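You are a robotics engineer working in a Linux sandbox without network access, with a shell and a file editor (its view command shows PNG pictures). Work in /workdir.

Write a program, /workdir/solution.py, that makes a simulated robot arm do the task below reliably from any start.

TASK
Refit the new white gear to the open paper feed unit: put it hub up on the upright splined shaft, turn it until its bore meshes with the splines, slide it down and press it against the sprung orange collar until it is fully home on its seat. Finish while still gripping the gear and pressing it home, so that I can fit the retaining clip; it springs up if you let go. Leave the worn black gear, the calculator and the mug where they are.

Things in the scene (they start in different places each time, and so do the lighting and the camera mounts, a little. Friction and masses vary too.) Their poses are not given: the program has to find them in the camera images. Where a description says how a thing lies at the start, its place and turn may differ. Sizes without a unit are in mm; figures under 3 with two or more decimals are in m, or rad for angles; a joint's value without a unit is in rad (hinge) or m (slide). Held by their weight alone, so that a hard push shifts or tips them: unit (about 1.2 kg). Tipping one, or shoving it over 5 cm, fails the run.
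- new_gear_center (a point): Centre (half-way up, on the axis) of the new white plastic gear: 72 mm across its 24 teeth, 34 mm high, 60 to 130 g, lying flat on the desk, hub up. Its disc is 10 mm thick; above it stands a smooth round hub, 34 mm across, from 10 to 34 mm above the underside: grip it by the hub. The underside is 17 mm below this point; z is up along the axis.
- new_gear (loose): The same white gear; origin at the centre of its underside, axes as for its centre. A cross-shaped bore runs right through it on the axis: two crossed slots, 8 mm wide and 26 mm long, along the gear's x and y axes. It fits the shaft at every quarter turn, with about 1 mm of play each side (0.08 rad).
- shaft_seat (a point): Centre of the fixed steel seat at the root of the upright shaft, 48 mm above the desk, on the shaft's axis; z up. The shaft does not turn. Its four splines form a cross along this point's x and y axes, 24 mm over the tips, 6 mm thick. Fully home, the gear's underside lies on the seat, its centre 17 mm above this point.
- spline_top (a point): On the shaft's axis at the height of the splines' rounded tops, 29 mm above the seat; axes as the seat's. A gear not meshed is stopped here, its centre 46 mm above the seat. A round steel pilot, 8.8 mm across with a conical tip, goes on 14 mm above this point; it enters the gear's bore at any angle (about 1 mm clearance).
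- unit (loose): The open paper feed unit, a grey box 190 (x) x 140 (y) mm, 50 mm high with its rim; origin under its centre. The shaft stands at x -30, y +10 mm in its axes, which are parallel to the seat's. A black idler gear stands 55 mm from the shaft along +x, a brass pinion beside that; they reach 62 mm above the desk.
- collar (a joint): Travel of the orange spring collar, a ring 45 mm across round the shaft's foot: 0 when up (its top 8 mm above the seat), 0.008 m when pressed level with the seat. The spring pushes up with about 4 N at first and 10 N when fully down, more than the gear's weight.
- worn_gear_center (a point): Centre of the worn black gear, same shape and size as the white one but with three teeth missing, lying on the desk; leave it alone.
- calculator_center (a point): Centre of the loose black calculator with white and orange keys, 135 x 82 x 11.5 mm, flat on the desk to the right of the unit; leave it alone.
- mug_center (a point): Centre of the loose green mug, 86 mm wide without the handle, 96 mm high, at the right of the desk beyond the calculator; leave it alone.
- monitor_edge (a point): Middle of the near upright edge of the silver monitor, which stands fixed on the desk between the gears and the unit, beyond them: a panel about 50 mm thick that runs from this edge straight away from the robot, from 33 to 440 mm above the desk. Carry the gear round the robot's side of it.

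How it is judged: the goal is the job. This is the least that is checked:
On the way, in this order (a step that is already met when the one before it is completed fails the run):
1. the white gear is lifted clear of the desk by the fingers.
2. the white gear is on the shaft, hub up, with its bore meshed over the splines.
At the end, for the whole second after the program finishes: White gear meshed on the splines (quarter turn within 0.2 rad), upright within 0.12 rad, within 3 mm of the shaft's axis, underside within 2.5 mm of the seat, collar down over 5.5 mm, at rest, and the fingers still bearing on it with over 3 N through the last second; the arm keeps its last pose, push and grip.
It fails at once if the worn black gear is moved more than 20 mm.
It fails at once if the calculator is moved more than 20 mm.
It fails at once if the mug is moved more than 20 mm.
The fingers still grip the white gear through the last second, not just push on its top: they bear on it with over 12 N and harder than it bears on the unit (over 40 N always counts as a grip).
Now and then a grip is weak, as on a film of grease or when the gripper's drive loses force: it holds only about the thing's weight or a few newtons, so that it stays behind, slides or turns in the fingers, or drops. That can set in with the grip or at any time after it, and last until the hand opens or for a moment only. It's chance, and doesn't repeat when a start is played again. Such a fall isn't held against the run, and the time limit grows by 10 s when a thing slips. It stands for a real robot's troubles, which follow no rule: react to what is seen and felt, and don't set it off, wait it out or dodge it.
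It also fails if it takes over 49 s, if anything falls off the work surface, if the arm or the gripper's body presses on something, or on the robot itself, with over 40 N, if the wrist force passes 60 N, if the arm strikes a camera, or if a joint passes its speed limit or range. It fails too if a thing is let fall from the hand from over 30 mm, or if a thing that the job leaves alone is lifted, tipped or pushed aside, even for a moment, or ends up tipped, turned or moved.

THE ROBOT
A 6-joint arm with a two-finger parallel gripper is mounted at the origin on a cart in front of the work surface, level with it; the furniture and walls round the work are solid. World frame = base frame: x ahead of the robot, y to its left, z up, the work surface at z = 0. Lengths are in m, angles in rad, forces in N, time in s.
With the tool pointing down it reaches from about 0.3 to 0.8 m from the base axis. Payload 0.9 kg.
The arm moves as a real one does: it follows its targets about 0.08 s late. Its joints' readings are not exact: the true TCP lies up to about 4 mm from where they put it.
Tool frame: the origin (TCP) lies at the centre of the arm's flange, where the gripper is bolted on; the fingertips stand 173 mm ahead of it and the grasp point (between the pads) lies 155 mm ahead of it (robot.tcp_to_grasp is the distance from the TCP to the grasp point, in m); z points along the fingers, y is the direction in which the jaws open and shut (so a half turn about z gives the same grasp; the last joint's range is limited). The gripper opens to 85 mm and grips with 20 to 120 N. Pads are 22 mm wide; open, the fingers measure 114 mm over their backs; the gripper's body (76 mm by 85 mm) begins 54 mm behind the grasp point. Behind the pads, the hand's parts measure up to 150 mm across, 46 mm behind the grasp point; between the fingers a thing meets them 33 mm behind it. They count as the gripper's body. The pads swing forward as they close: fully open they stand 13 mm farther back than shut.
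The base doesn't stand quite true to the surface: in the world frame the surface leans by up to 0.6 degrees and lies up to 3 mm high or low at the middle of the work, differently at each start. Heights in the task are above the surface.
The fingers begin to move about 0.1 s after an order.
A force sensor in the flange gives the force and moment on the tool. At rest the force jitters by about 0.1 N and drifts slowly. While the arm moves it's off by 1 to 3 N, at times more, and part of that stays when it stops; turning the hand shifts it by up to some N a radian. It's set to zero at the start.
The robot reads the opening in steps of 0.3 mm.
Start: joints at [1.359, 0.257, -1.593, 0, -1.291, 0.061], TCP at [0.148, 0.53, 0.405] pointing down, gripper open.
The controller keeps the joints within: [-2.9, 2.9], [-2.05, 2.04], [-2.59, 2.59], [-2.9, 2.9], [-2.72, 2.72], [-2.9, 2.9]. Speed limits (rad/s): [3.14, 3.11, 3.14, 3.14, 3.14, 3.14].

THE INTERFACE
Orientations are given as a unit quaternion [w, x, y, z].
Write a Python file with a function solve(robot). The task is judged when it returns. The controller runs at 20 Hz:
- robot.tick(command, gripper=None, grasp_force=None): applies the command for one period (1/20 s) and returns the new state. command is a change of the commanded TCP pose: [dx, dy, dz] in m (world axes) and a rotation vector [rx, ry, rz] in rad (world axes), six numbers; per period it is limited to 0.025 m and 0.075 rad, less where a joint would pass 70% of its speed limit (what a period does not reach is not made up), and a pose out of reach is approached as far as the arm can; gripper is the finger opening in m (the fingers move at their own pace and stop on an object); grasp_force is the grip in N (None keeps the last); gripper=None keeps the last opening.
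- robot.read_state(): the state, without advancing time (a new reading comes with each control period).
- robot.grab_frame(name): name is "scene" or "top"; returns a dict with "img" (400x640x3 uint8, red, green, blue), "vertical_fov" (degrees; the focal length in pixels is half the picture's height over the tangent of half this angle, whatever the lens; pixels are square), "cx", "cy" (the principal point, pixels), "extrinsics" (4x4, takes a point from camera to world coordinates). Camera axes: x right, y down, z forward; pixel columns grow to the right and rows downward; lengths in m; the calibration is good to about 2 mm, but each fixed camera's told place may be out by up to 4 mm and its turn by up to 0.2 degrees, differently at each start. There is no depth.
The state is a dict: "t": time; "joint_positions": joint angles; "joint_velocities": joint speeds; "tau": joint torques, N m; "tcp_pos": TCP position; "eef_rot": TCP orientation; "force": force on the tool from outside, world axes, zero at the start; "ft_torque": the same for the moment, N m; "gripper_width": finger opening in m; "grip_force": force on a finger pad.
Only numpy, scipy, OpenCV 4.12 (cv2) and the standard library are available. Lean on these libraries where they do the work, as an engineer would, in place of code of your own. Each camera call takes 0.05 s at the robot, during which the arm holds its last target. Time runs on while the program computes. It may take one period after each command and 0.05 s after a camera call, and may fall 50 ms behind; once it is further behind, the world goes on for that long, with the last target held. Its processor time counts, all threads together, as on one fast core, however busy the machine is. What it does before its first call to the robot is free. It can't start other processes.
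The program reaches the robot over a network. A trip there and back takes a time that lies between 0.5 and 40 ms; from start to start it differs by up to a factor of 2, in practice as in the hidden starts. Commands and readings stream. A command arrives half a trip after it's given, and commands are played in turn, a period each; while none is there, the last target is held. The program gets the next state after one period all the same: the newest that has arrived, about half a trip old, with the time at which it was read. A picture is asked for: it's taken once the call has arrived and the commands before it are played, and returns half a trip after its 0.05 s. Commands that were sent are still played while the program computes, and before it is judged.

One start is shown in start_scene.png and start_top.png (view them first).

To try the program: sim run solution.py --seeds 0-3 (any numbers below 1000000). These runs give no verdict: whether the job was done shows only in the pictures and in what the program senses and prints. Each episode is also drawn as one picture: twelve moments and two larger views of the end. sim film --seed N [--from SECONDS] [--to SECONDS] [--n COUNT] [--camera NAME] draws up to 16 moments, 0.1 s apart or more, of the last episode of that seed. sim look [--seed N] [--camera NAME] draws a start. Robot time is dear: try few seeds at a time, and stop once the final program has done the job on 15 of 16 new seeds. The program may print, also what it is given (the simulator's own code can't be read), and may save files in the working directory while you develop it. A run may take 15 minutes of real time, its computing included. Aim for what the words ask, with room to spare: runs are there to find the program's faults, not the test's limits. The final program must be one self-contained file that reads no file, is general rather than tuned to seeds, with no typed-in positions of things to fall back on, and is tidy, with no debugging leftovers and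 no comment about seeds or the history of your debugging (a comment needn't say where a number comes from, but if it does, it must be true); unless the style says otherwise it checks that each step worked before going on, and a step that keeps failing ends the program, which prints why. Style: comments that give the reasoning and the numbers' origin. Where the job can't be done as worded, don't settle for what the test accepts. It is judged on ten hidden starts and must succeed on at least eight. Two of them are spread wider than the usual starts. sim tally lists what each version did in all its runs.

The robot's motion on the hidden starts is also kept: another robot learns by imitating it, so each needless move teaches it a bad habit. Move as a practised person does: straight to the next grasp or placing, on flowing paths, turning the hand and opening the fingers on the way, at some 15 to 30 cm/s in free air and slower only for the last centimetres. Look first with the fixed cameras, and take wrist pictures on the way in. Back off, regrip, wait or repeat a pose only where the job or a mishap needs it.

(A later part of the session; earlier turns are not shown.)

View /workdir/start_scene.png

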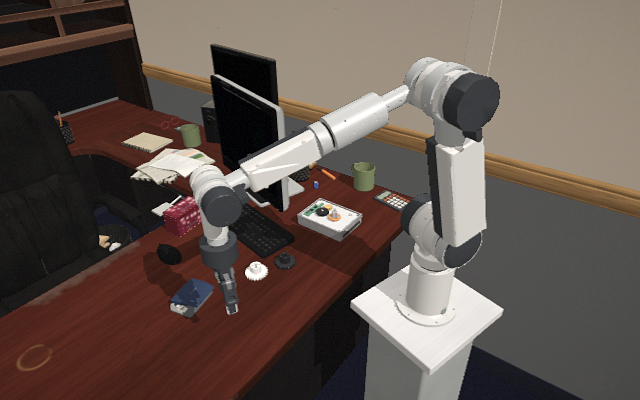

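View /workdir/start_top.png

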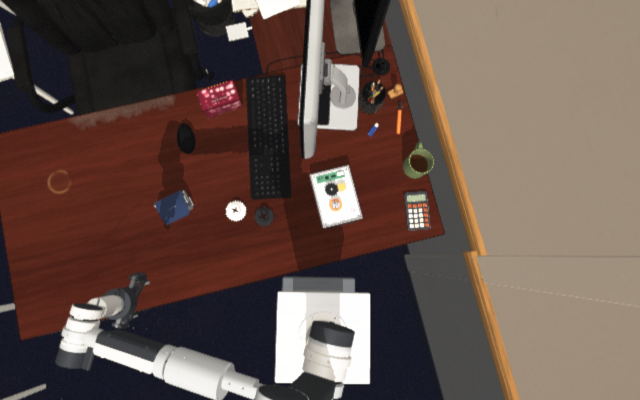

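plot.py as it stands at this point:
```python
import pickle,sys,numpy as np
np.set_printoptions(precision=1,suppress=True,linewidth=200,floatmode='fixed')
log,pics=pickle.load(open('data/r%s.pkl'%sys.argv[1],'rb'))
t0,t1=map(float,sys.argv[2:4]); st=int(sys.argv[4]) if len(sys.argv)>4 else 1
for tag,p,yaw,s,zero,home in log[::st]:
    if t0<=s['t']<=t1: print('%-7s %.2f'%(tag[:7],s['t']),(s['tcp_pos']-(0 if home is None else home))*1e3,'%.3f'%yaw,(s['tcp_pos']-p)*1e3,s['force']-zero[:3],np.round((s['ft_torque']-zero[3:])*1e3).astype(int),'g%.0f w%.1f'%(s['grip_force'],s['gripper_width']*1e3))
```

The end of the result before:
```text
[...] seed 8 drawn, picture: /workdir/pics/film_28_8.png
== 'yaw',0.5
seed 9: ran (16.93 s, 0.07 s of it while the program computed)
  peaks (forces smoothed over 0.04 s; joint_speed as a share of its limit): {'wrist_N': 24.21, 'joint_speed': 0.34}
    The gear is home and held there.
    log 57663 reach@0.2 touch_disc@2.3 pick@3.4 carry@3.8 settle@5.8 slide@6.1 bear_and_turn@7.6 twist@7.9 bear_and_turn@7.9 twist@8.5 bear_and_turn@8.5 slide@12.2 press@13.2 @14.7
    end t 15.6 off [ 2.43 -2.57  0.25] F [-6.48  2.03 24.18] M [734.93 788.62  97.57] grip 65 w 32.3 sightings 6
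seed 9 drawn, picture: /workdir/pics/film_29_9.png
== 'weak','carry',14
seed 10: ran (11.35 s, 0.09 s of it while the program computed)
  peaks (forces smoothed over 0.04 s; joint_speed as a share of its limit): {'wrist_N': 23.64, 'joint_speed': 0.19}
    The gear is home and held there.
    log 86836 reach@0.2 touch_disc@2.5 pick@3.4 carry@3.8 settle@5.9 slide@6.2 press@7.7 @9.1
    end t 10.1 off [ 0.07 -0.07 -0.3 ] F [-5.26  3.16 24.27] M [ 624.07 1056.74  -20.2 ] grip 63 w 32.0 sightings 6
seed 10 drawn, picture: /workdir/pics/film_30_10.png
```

```bash
cd /workdir; python3 plot.py 35225 6.4 12.6 2; python3 plot.py 35225 12.6 19 3;echo; python3 plot.py 57663 7 13.5 3; python3 plot.py 86836 4.2 5 3
```

```text
slide   6.41 [ 0.1  0.1 41.6] -0.287 [0.1 0.1 2.2] [-0.1  0.0  0.1] [-13  16   8] g59 w32.0
slide   6.51 [ 0.1  0.1 39.4] -0.287 [0.1 0.1 2.2] [ 0.5 -1.4  0.7] [-223  -52    3] g60 w32.0
slide   6.61 [ 0.4 -0.2 37.7] -0.287 [0.2 0.6 1.6] [ 0.9 -2.2  0.6] [-447 -167   33] g60 w32.0
slide   6.71 [ 0.3 -0.9 36.4] -0.287 [-0.2  0.6  1.5] [-0.1  2.0  0.9] [386  13 -30] g60 w32.0
slide   6.81 [ 0.3 -1.1 35.1] -0.287 [-0.0 -0.8  1.0] [-1.1  2.6  1.6] [547 155 -16] g60 w32.0
slide   6.91 [-0.1 -1.0 34.3] -0.287 [-0.1 -1.9  1.0] [-0.1  0.8  2.4] [172  40 -14] g60 w32.0
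slide   7.01 [-0.1 -0.7 33.8] -0.287 [-0.1 -1.1  1.4] [-0.2 -2.7  2.8] [-608   77    9] g60 w32.0
slide   7.11 [-0.0 -0.7 33.3] -0.287 [0.1 0.1 1.4] [ 0.1 -1.5  3.2] [-343   17    4] g60 w32.0
bear_an 7.21 [ 0.1 -0.7 32.5] -0.262 [0.3 0.4 1.0] [-0.4 -0.1  3.7] [-51  21  11] g60 w32.0
bear_an 7.31 [-0.0 -0.6 32.1] -0.212 [0.2 0.5 1.0] [0.4 4.7 3.1] [886  32 -43] g60 w32.0
bear_an 7.41 [-0.2 -0.5 31.7] -0.162 [-0.0  0.6  0.6] [-1.1  3.4  3.5] [824 133 -25] g60 w32.0
twist   7.51 [-0.4 -0.5 31.5] -0.157 [-0.2  0.6  0.4] [-0.2  3.8  3.7] [830 182 -16] g60 w32.0
bear_an 7.61 [-0.3 -0.5 31.5] -0.207 [-0.1  0.6  0.4] [-0.5  2.3  2.9] [437 203  -3] g60 w32.0
bear_an 7.71 [-0.1 -0.6 31.4] -0.232 [0.1 0.5 1.2] [-1.4 -1.0  4.1] [-273  234   25] g60 w32.0
bear_an 7.81 [ 0.1 -0.6 30.9] -0.282 [0.3 0.4 0.8] [-0.4 -2.8  4.4] [-621  150   38] g60 w32.0
bear_an 7.91 [ 0.2 -0.8 30.9] -0.332 [0.4 0.3 0.7] [ 0.4 -3.9  2.5] [-821  -68   50] g60 w32.0
bear_an 8.01 [ 0.4 -0.8 30.8] -0.357 [0.6 0.3 1.5] [ 0.0 -4.3  5.0] [-974  -66   49] g60 w32.0
bear_an 8.11 [ 0.5 -0.9 30.4] -0.407 [0.7 0.2 1.1] [-0.2 -3.5  4.8] [-900 -132   44] g60 w32.0
twist   8.21 [ 0.6 -0.9 30.3] -0.417 [0.8 0.2 1.0] [ 0.1 -3.7  3.2] [-791 -189   66] g60 w32.0
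bear_an 8.31 [ 0.5 -0.8 30.3] -0.367 [0.7 0.3 1.4] [ 0.6 -0.4  5.4] [-238 -201    1] g60 w32.0
bear_an 8.41 [ 0.3 -0.7 29.9] -0.317 [0.5 0.4 1.0] [1.2 3.2 4.4] [ 543 -238  -39] g60 w32.0
bear_an 8.51 [ 0.1 -0.6 29.6] -0.287 [0.3 0.5 0.7] [0.1 4.8 4.6] [ 833 -123  -61] g60 w32.0
hop     8.61 [ 0.1 -0.5 29.5] -0.287 [ 0.2  0.5 -2.6] [-0.0  5.1  4.5] [979 -13 -68] g60 w32.0
hop     8.71 [-1.3 -0.3 30.8] -0.287 [ -0.6   0.6 -11.1] [ 2.7 -0.7 -6.5] [-143 -529   13] g60 w31.7
hop     8.81 [-3.4 -0.1 40.5] -0.287 [ -0.4   1.2 -10.8] [ 0.2  1.3 -0.9] [33 -4  6] g60 w31.7
hop     8.91 [-4.3 -0.6 51.7] -0.287 [ 0.5  1.0 -2.3] [ 0.6  0.3 -0.0] [ 12 -28  -6] g60 w31.7
settle  9.01 [-4.9 -1.1 54.6] -0.287 [-0.1  0.5  3.0] [ 0.4  0.0 -0.9] [-12 -14   3] g60 w31.7
settle  9.11 [-4.6 -1.3 54.1] -0.287 [0.2 0.3 4.9] [ 0.1 -0.2 -0.2] [-6  8 14] g60 w31.7
settle  9.21 [-3.7 -1.5 51.8] -0.287 [1.0 0.1 5.0] [-0.2  0.1 -0.7] [ -3 -16  15] g60 w31.7
slide   9.31 [-4.1 -1.5 48.3] -0.287 [0.7 0.1 3.7] [-0.2  0.4  0.1] [-16  17 -14] g60 w31.7
slide   9.41 [-4.4 -1.5 45.2] -0.287 [0.4 0.1 2.9] [0.1 0.3 0.2] [-6 -5 -5] g60 w31.7
slide   9.51 [-4.5 -1.4 42.6] -0.287 [0.3 0.1 2.6] [-0.6  0.8  0.3] [  8  -7 -25] g60 w31.7
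slide   9.61 [-4.7 -1.4 40.2] -0.287 [ 0.1 -0.1  1.9] [-1.2  4.0  3.4] [735 220 -39] g61 w31.7
slide   9.71 [-5.2 -1.3 38.7] -0.287 [ 0.2 -1.5  0.9] [-1.2  4.3  4.1] [855 235 -22] g61 w31.7
slide   9.81 [-5.7 -0.6 37.8] -0.287 [ 0.1 -2.3  0.4] [0.1 0.4 0.9] [ 93  17 -18] g60 w31.7
slide   9.91 [-5.8  0.3 37.1] -0.287 [-0.1 -1.1  1.2] [-0.1 -2.3  1.1] [-468  -24   14] g61 w31.7
slide   10.01 [-5.6  0.4 36.7] -0.287 [ 0.0 -0.1  1.8] [ 0.0 -0.9  1.2] [-271   -6   -7] g61 w31.7
slide   10.11 [-5.4  0.4 35.7] -0.287 [0.2 0.3 2.2] [-0.6  0.4  2.2] [-31  13   2] g61 w31.7
slide   10.21 [-5.4  0.4 34.1] -0.287 [0.3 0.3 2.1] [-0.2  0.3  3.0] [ 41  10 -12] g61 w31.7
slide   10.31 [-5.3  0.3 32.6] -0.287 [0.3 0.3 1.4] [0.1 0.3 4.1] [15  1  3] g61 w31.7
slide   10.41 [-5.3  0.3 32.0] -0.287 [0.3 0.3 1.1] [0.1 0.2 4.6] [10 19 -7] g61 w31.7
bear_an 10.51 [-5.4  0.4 31.7] -0.237 [0.3 0.3 0.8] [0.2 1.0 4.3] [184   6 -18] g61 w31.7
bear_an 10.61 [-5.5  0.5 31.5] -0.187 [0.1 0.4 0.6] [0.2 2.5 4.2] [430  65 -18] g61 w31.7
bear_an 10.71 [-5.7  0.6 31.3] -0.157 [-0.0  0.6  0.4] [-0.3  2.9  3.9] [684 165 -39] g61 w31.7
bear_an 10.81 [-5.7  0.7 31.3] -0.182 [-0.1  0.6  0.4] [-0.4  3.4  4.0] [743 198 -20] g61 w31.7
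bear_an 10.91 [-5.6  0.6 31.3] -0.232 [-0.0  0.6  0.8] [ 0.4 -1.1  2.4] [-94 -67  15] g61 w31.7
bear_an 11.01 [-5.5  0.6 30.9] -0.257 [0.2 0.5 1.0] [ 0.1 -2.1  5.1] [-493   49   11] g61 w31.7
bear_an 11.11 [-5.3  0.5 30.7] -0.307 [0.4 0.4 0.7] [ 0.6 -4.1  3.3] [-874 -116   22] g61 w31.7
bear_an 11.21 [-5.2  0.5 30.7] -0.357 [0.5 0.4 1.1] [ 0.4 -3.2  3.2] [-763 -222   64] g61 w31.7
bear_an 11.31 [-5.1  0.4 30.4] -0.407 [0.6 0.4 0.9] [ 0.4 -3.2  4.8] [-816 -221   35] g61 w31.7
twist   11.41 [-5.1  0.4 30.4] -0.417 [0.6 0.4 0.9] [ 0.9 -2.8  3.1] [-738 -255   26] g61 w31.7
bear_an 11.51 [-5.1  0.5 30.3] -0.367 [0.6 0.4 0.8] [-0.2 -0.0  4.6] [-200  -25  -26] g61 w31.7
bear_an 11.61 [-5.2  0.6 30.2] -0.317 [0.4 0.5 0.7] [0.4 4.6 4.7] [814 -49 -62] g61 w31.7
bear_an 11.71 [-5.4  0.7 30.1] -0.287 [0.3 0.6 0.5] [-0.4  4.4  3.9] [864  31 -71] g61 w31.7
hop     11.81 [-5.4  0.7 30.0] -0.287 [ 0.2  0.5 -2.7] [1.2 3.4 2.5] [ 694 -250  -41] g61 w31.7
hop     11.91 [-6.9  0.9 31.3] -0.287 [ -0.8   0.6 -10.9] [ 2.1 -1.2 -5.6] [-103 -447   11] g60 w31.7
hop     12.01 [-8.7  1.0 41.1] -0.287 [ -0.3   1.3 -10.3] [-0.2  0.3 -0.5] [ -5 -10   9] g60 w31.7
hop     12.11 [-9.6  0.2 51.9] -0.287 [ 0.5  1.0 -2.1] [0.1 0.6 0.9] [-12 -17 -11] g61 w31.7
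settle  12.21 [-10.3  -0.4  54.6] -0.287 [-0.1  0.4  3.0] [ 0.1  0.2 -0.5] [-20 -21   1] g61 w31.7
settle  12.31 [-9.9 -0.5 54.2] -0.287 [0.2 0.2 5.0] [-0.1  0.4  0.2] [ -3 -10 -11] g60 w31.7
settle  12.41 [-9.1 -0.7 51.8] -0.287 [1.1 0.1 5.0] [ 0.1 -0.5  0.3] [-16 -14  -9] g60 w31.7
slide   12.51 [-9.5 -0.7 48.3] -0.287 [0.7 0.1 3.7] [ 0.1  0.0 -0.2] [-3 -4 14] g60 w31.7
slide   12.61 [-9.8 -0.7 45.2] -0.287 [0.4 0.1 2.9] [-0.1 -0.1 -0.2] [26 -4 11] g60 w31.7
slide   12.76 [-10.0  -0.6  41.4] -0.287 [0.2 0.1 2.5] [-0.5  3.3  2.8] [630 191 -25] g61 w31.7
slide   12.91 [-10.7  -0.5  39.0] -0.287 [ 0.1 -2.0  0.8] [-0.6  4.0  2.7] [772 180 -24] g61 w31.7
slide   13.06 [-11.2   1.1  37.6] -0.287 [-0.1 -1.5  1.2] [ 0.4 -1.4 -0.2] [-261  -44   14] g61 w31.7
slide   13.21 [-10.9   1.5  36.6] -0.287 [ 0.0 -0.0  1.9] [-0.1 -1.2  0.6] [-260  -66    2] g61 w31.7
slide   13.36 [-10.6   1.4  34.7] -0.287 [0.3 0.4 2.1] [0.1 0.1 2.3] [10 12 -6] g61 w31.7
slide   13.51 [-10.5   1.4  32.3] -0.287 [0.4 0.4 1.5] [ 0.4 -0.2  3.9] [ 2 10  0] g61 w31.7
slide   13.66 [-10.5   1.4  31.4] -0.287 [0.4 0.4 1.1] [-0.2  0.3  5.1] [ 13  34 -18] g61 w31.7
bear_an 13.81 [-10.7   1.5  31.0] -0.212 [0.2 0.5 0.7] [1.0 2.4 4.2] [390 -19 -21] g61 w31.7
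bear_an 13.96 [-10.9   1.6  30.7] -0.157 [-0.0  0.7  0.4] [-0.2  3.1  3.7] [684 120 -28] g61 w31.7
bear_an 14.11 [-10.9   1.7  30.7] -0.207 [-0.0  0.7  0.4] [0.6 1.9 2.7] [389 -84   9] g61 w31.7
bear_an 14.26 [-10.7   1.6  30.3] -0.257 [0.2 0.6 0.9] [ 0.0 -2.0  5.2] [-339   97    5] g61 w31.7
bear_an 14.41 [-10.5   1.4  30.1] -0.332 [0.4 0.4 0.7] [ 1.3 -3.9  2.6] [-804 -195   58] g61 w31.7
bear_an 14.56 [-10.3   1.3  29.9] -0.407 [0.6 0.3 0.9] [ 0.5 -3.1  4.5] [-841 -212   32] g61 w31.7
bear_an 14.71 [-10.3   1.3  29.8] -0.392 [0.6 0.3 0.8] [ 0.8 -3.0  3.4] [-737 -262   31] g61 w31.7
bear_an 14.86 [-10.5   1.4  29.6] -0.317 [0.4 0.4 0.7] [-0.2  4.7  3.8] [854 -70 -50] g61 w31.7
hop     15.01 [-10.7   1.5  29.4] -0.287 [ 0.2  0.5 -0.3] [-0.5  4.3  4.0] [864  38 -58] g61 w31.7
hop     15.16 [-12.3   1.7  30.8] -0.287 [ -0.9   0.6 -11.1] [ 2.2 -0.3 -6.3] [ -98 -398   10] g60 w31.7
hop     15.31 [-14.3   1.4  47.3] -0.287 [ 0.6  1.1 -6.1] [-0.1  0.7 -0.6] [  0 -50  11] g61 w31.7
settle  15.46 [-15.6   0.5  54.7] -0.287 [-0.1  0.3  3.1] [ 0.3 -0.0 -1.0] [-17 -24   0] g61 w31.7
settle  15.61 [-14.7   0.3  53.2] -0.287 [0.8 0.1 5.2] [ 0.0  0.4 -0.4] [-16 -21  10] g61 w31.7
slide   15.76 [-14.8   0.2  48.2] -0.287 [0.7 0.0 3.7] [ 0.4 -0.7 -0.3] [-6 14  3] g61 w31.7
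slide   15.91 [-15.1   0.3  43.9] -0.287 [0.3 0.1 2.7] [ 0.5 -0.3  0.2] [-8  1  5] g61 w31.7
slide   16.06 [-15.4   0.3  40.3] -0.287 [ 0.2 -0.4  1.6] [-1.0  3.6  3.6] [809 234 -18] g61 w31.7
slide   16.21 [-16.3   0.8  38.6] -0.287 [ 0.1 -2.2  0.6] [-0.9  0.8  2.0] [292 202  -2] g61 w31.7
slide   16.36 [-16.7   2.4  37.3] -0.287 [-0.1 -1.1  1.6] [-0.1 -1.5  0.6] [-198   35   12] g61 w31.7
slide   16.51 [-16.5   2.6  35.8] -0.287 [ 0.1 -0.2  2.1] [-0.0 -0.8  1.5] [-179  -36   17] g61 w31.7
slide   16.66 [-16.3   2.5  33.6] -0.287 [0.3 0.1 1.9] [ 0.2 -0.9  2.1] [-117  -17    3] g61 w31.7
slide   16.81 [-16.3   2.5  31.6] -0.287 [0.3 0.2 1.4] [-0.0 -1.0  3.6] [-132  -57   14] g61 w31.7
slide   16.96 [-16.2   2.5  30.5] -0.287 [0.3 0.3 1.1] [ 0.2 -0.9  4.2] [-129  -37   -1] g61 w31.7
slide   17.11 [-16.2   2.5  29.8] -0.287 [0.3 0.3 1.0] [ 0.5 -1.0  4.6] [-159  -46    3] g61 w31.7
bear_an 17.26 [-16.3   2.5  29.3] -0.262 [0.2 0.4 0.8] [ 0.4 -0.3  4.5] [-120  -62   -1] g61 w31.7
bear_an 17.41 [-16.4   2.6  29.0] -0.187 [0.1 0.5 0.5] [0.2 2.0 5.6] [467 163 -15] g61 w31.7
twist   17.56 [-16.6   2.7  28.8] -0.157 [-0.1  0.6  0.4] [-1.7  2.9  7.3] [701 454 -32] g61 w31.7
bear_an 17.71 [-16.5   2.7  28.9] -0.232 [-0.0  0.5  0.4] [ 1.0 -0.1  5.5] [-34 -96  30] g61 w31.7
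bear_an 17.86 [-16.4   2.6  28.9] -0.307 [0.1 0.5 0.4] [ 1.5 -4.1  4.5] [-844 -234   60] g61 w31.7
bear_an 18.01 [-16.3   2.6  28.9] -0.382 [0.2 0.5 0.4] [ 1.3 -4.0  5.9] [-867 -346   53] g61 w31.7
twist   18.16 [-16.3   2.6  28.9] -0.417 [0.2 0.5 0.4] [ 1.1 -4.2  5.9] [-878 -211   25] g61 w31.7
bear_an 18.31 [-16.3   2.6  28.9] -0.342 [0.1 0.5 0.4] [-0.6 -0.1  7.8] [ 19 146 -38] g61 w31.7
bear_an 18.46 [-16.4   2.8  28.8] -0.287 [0.1 0.6 0.4] [-1.5  4.9  9.8] [1058  296  -46] g61 w31.7
regrip  18.61 [-16.5   2.8  28.6] -0.287 [-0.0  0.7  0.2] [ 0.2 -0.0  1.3] [ 8 10  4] g0 w37.8
regrip  18.76 [-16.5   2.8  28.5] -0.287 [-0.1  0.6  0.0] [ 0.1 -0.4  0.9] [13 -6  0] g0 w55.8
regrip  18.91 [-16.5   2.8  28.5] -0.287 [-0.1  0.7  0.0] [-0.1 -0.5  0.7] [-17   2   8] g0 w56.1

slide   7.08 [-1.0  1.3 32.1] -0.095 [ 0.1 -1.0  2.3] [ 0.3 -0.6 -0.3] [17  6  9] g60 w32.3
slide   7.23 [-0.9  1.8 28.8] -0.095 [ 0.2 -0.4  2.5] [-2.4 -1.8 15.9] [-322  531    7] g62 w32.3
slide   7.38 [-0.9  1.9 28.6] -0.095 [ 0.5 -0.3  0.3] [-2.5 -0.9 22.0] [-176  645   24] g64 w32.3
slide   7.53 [-0.9  1.9 28.6] -0.095 [ 0.7 -0.2  0.3] [-2.8 -0.8 22.0] [-192  655   23] g64 w32.3
bear_an 7.68 [-0.8  1.9 28.6] -0.020 [ 0.7 -0.2  0.2] [-1.3  1.1 19.0] [213 291 -18] g63 w32.3
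bear_an 7.83 [-0.9  1.9 28.5] 0.035 [ 0.7 -0.2  0.2] [ 0.0  1.4 13.9] [223 198  -3] g62 w32.3
bear_an 7.98 [-0.9  1.9 28.5] -0.015 [ 0.6 -0.2  0.2] [-1.0 -0.1 14.9] [-48 290  33] g62 w32.3
bear_an 8.13 [-0.9  1.8 28.6] -0.090 [ 0.7 -0.3  0.2] [-2.0 -1.6 19.3] [-319  482   66] g63 w32.3
bear_an 8.28 [-0.8  1.8 28.7] -0.165 [ 0.7 -0.3  0.3] [ 0.1 -2.2 22.1] [-347  103   82] g64 w32.3
bear_an 8.43 [-0.7  1.8 28.7] -0.225 [ 0.8 -0.3  0.4] [ 0.0 -2.3 23.4] [-370   -9   66] g64 w32.3
bear_an 8.58 [-0.7  1.8 28.7] -0.175 [ 0.8 -0.3  0.4] [-1.1 -0.5 24.3] [-76 158 -38] g64 w32.3
bear_an 8.73 [-0.8  1.8 28.7] -0.100 [ 0.8 -0.3  0.3] [-0.4  1.4 21.8] [243 129 -28] g64 w32.3
bear_an 8.88 [-0.8  1.8 28.6] -0.130 [ 0.8 -0.3  0.3] [ 0.5  0.6 20.5] [29 47 63] g64 w32.3
bear_an 9.03 [-0.8  1.8 28.7] -0.183 [ 0.8 -0.3  0.3] [-0.3 -1.9 21.8] [-363   56   94] g64 w32.3
bear_an 9.18 [-0.7  1.8 28.7] -0.235 [ 0.8 -0.3  0.1] [ 0.6 -2.1 23.9] [-425  -88   90] g64 w32.3
bear_an 9.33 [-0.7  1.8 28.7] -0.288 [ 0.8 -0.3 -0.1] [ 0.6 -2.1 24.0] [-412 -201   84] g64 w32.3
bear_an 9.48 [-0.7  1.8 28.7] -0.340 [ 0.8 -0.3 -0.4] [ 1.5 -2.9 25.0] [-384 -244   73] g64 w32.3
bear_an 9.63 [-0.7  1.8 28.8] -0.393 [ 0.8 -0.3 -0.5] [ 0.9 -2.2 21.3] [-328 -254   77] g64 w32.3
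bear_an 9.78 [-0.7  1.8 28.8] -0.445 [ 0.8 -0.3 -0.5] [ 0.6 -2.5 21.2] [-263 -274   67] g64 w32.3
bear_an 9.93 [-0.7  1.8 28.8] -0.498 [ 0.8 -0.3 -0.6] [ 0.8 -2.1 20.1] [-164 -283   63] g63 w32.3
bear_an 10.08 [-0.7  1.8 28.8] -0.550 [ 0.8 -0.3 -0.6] [ 0.1 -1.6 18.7] [ -78 -285   68] g63 w32.3
bear_an 10.23 [-0.8  1.8 28.7] -0.603 [ 0.8 -0.3 -0.6] [ 0.2 -1.0 17.3] [  28 -278   65] g63 w32.3
bear_an 10.38 [-0.8  1.8 28.7] -0.655 [ 0.8 -0.3 -0.7] [ 0.5 -0.9 15.4] [ 107 -287   53] g62 w32.3
bear_an 10.53 [-0.8  1.8 28.7] -0.708 [ 0.7 -0.3 -0.7] [-0.2 -0.9 14.1] [ 141 -269   52] g62 w32.3
bear_an 10.68 [-0.8  1.8 28.7] -0.760 [ 0.7 -0.3 -0.7] [-0.3 -1.3 12.1] [ 199 -254   48] g62 w32.3
bear_an 10.83 [-0.8  1.8 28.7] -0.813 [ 0.7 -0.3 -0.7] [-0.3 -0.9 11.0] [ 207 -273   55] g62 w32.3
bear_an 10.98 [-0.8  1.8 28.7] -0.865 [ 0.5 -0.4 -0.7] [ 0.0 -1.8  9.8] [  60 -373   44] g61 w32.3
bear_an 11.13 [-0.8  2.0 28.7] -0.918 [-0.0 -0.3 -0.7] [-0.4 -2.1  9.4] [  50 -490   74] g61 w32.3
bear_an 11.28 [-0.7  2.0 28.7] -0.970 [-1.2 -0.4 -0.7] [-0.6 -2.4  6.4] [   4 -270   82] g61 w32.3
bear_an 11.43 [-0.4  2.0 28.7] -1.023 [-1.0 -0.3 -0.4] [-2.7 -4.7  8.0] [-475  -13   68] g61 w32.3
bear_an 11.58 [-0.3  2.0 28.7] -1.075 [-1.0  0.6 -0.3] [-1.9 -4.6  7.1] [-422 -160   83] g61 w32.3
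bear_an 11.73 [-0.0  1.9 28.6] -1.128 [-1.0  2.1 -0.2] [-3.3 -5.9  8.8] [-768  116   82] g61 w32.3
bear_an 11.88 [ 0.1  0.8 28.3] -1.180 [-1.6  1.9 -0.0] [-0.1 -2.7  3.0] [ -82 -637   92] g60 w32.3
bear_an 12.03 [ 1.4  0.0 27.1] -1.233 [-1.6  2.6 -0.3] [-1.6 -6.6  4.4] [-804 -278  121] g60 w32.3
slide   12.18 [ 1.7 -2.1 25.7] -1.250 [-1.9  2.1 -0.1] [-2.7 -1.3  0.3] [ 142 -121   74] g60 w32.3
slide   12.33 [ 2.3 -2.5 24.2] -1.250 [-1.1  0.3 -0.3] [-4.8  2.0  1.4] [820 413 109] g60 w32.3
slide   12.48 [ 2.6 -2.5 24.0] -1.249 [-0.1 -0.6  0.4] [-7.4 -0.9  0.8] [254 755 140] g60 w32.3
slide   12.63 [ 3.0 -2.5 24.0] -1.247 [ 1.5 -0.9  1.3] [-6.4 -1.9  1.1] [123 666 120] g60 w32.3
slide   12.78 [ 2.3 -2.4 22.7] -1.247 [ 1.5 -1.0  1.3] [-3.5 -3.3  0.5] [-94  39  87] g60 w32.3
slide   12.93 [ 1.8 -2.2 21.8] -1.245 [ 1.0 -0.2  2.1] [-2.3 -5.6  1.3] [-519 -167  166] g60 w32.3
slide   13.08 [ 1.7 -2.1 20.9] -1.242 [0.6 0.5 2.5] [-1.8 -4.5  1.1] [-409 -280  111] g60 w32.3
press   13.23 [ 1.9 -2.1 19.0] -1.241 [0.4 1.0 2.7] [-1.6 -5.2  1.1] [-387 -336  127] g60 w32.3
press   13.38 [ 2.1 -2.1 15.3] -1.240 [0.3 1.3 2.7] [-1.2 -4.8  1.0] [-410 -419  150] g60 w32.3
carry   4.25 [ 38.1 384.4  15.9] -0.708 [ 1.8 22.4 -3.8] [-0.2  1.7 -0.8] [110 -19   7] g60 w32.0
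carry   4.40 [ 34.3 345.4  29.7] -0.715 [ 2.1 23.6 -1.0] [-0.3  0.2 -0.8] [8 9 8] g60 w32.0
carry   4.55 [ 30.6 304.2  39.2] -0.723 [ 2.4 23.2  0.1] [-0.3 -0.6 -0.9] [-19  15 -11] g60 w32.0
carry   4.70 [ 26.7 263.0  46.9] -0.733 [ 2.7 23.1  0.4] [-0.5 -0.7 -2.0] [ 20 -13 -14] g60 w32.0
carry   4.85 [ 22.8 221.8  54.0] -0.742 [ 2.9 23.0  0.5] [ 0.9  0.3 -0.5] [28  3  4] g60 w32.0
carry   5.00 [ 18.9 180.5  60.9] -0.750 [ 3.1 22.9  0.5] [-0.6  0.0 -0.8] [10  7 -2] g60 w32.0
```

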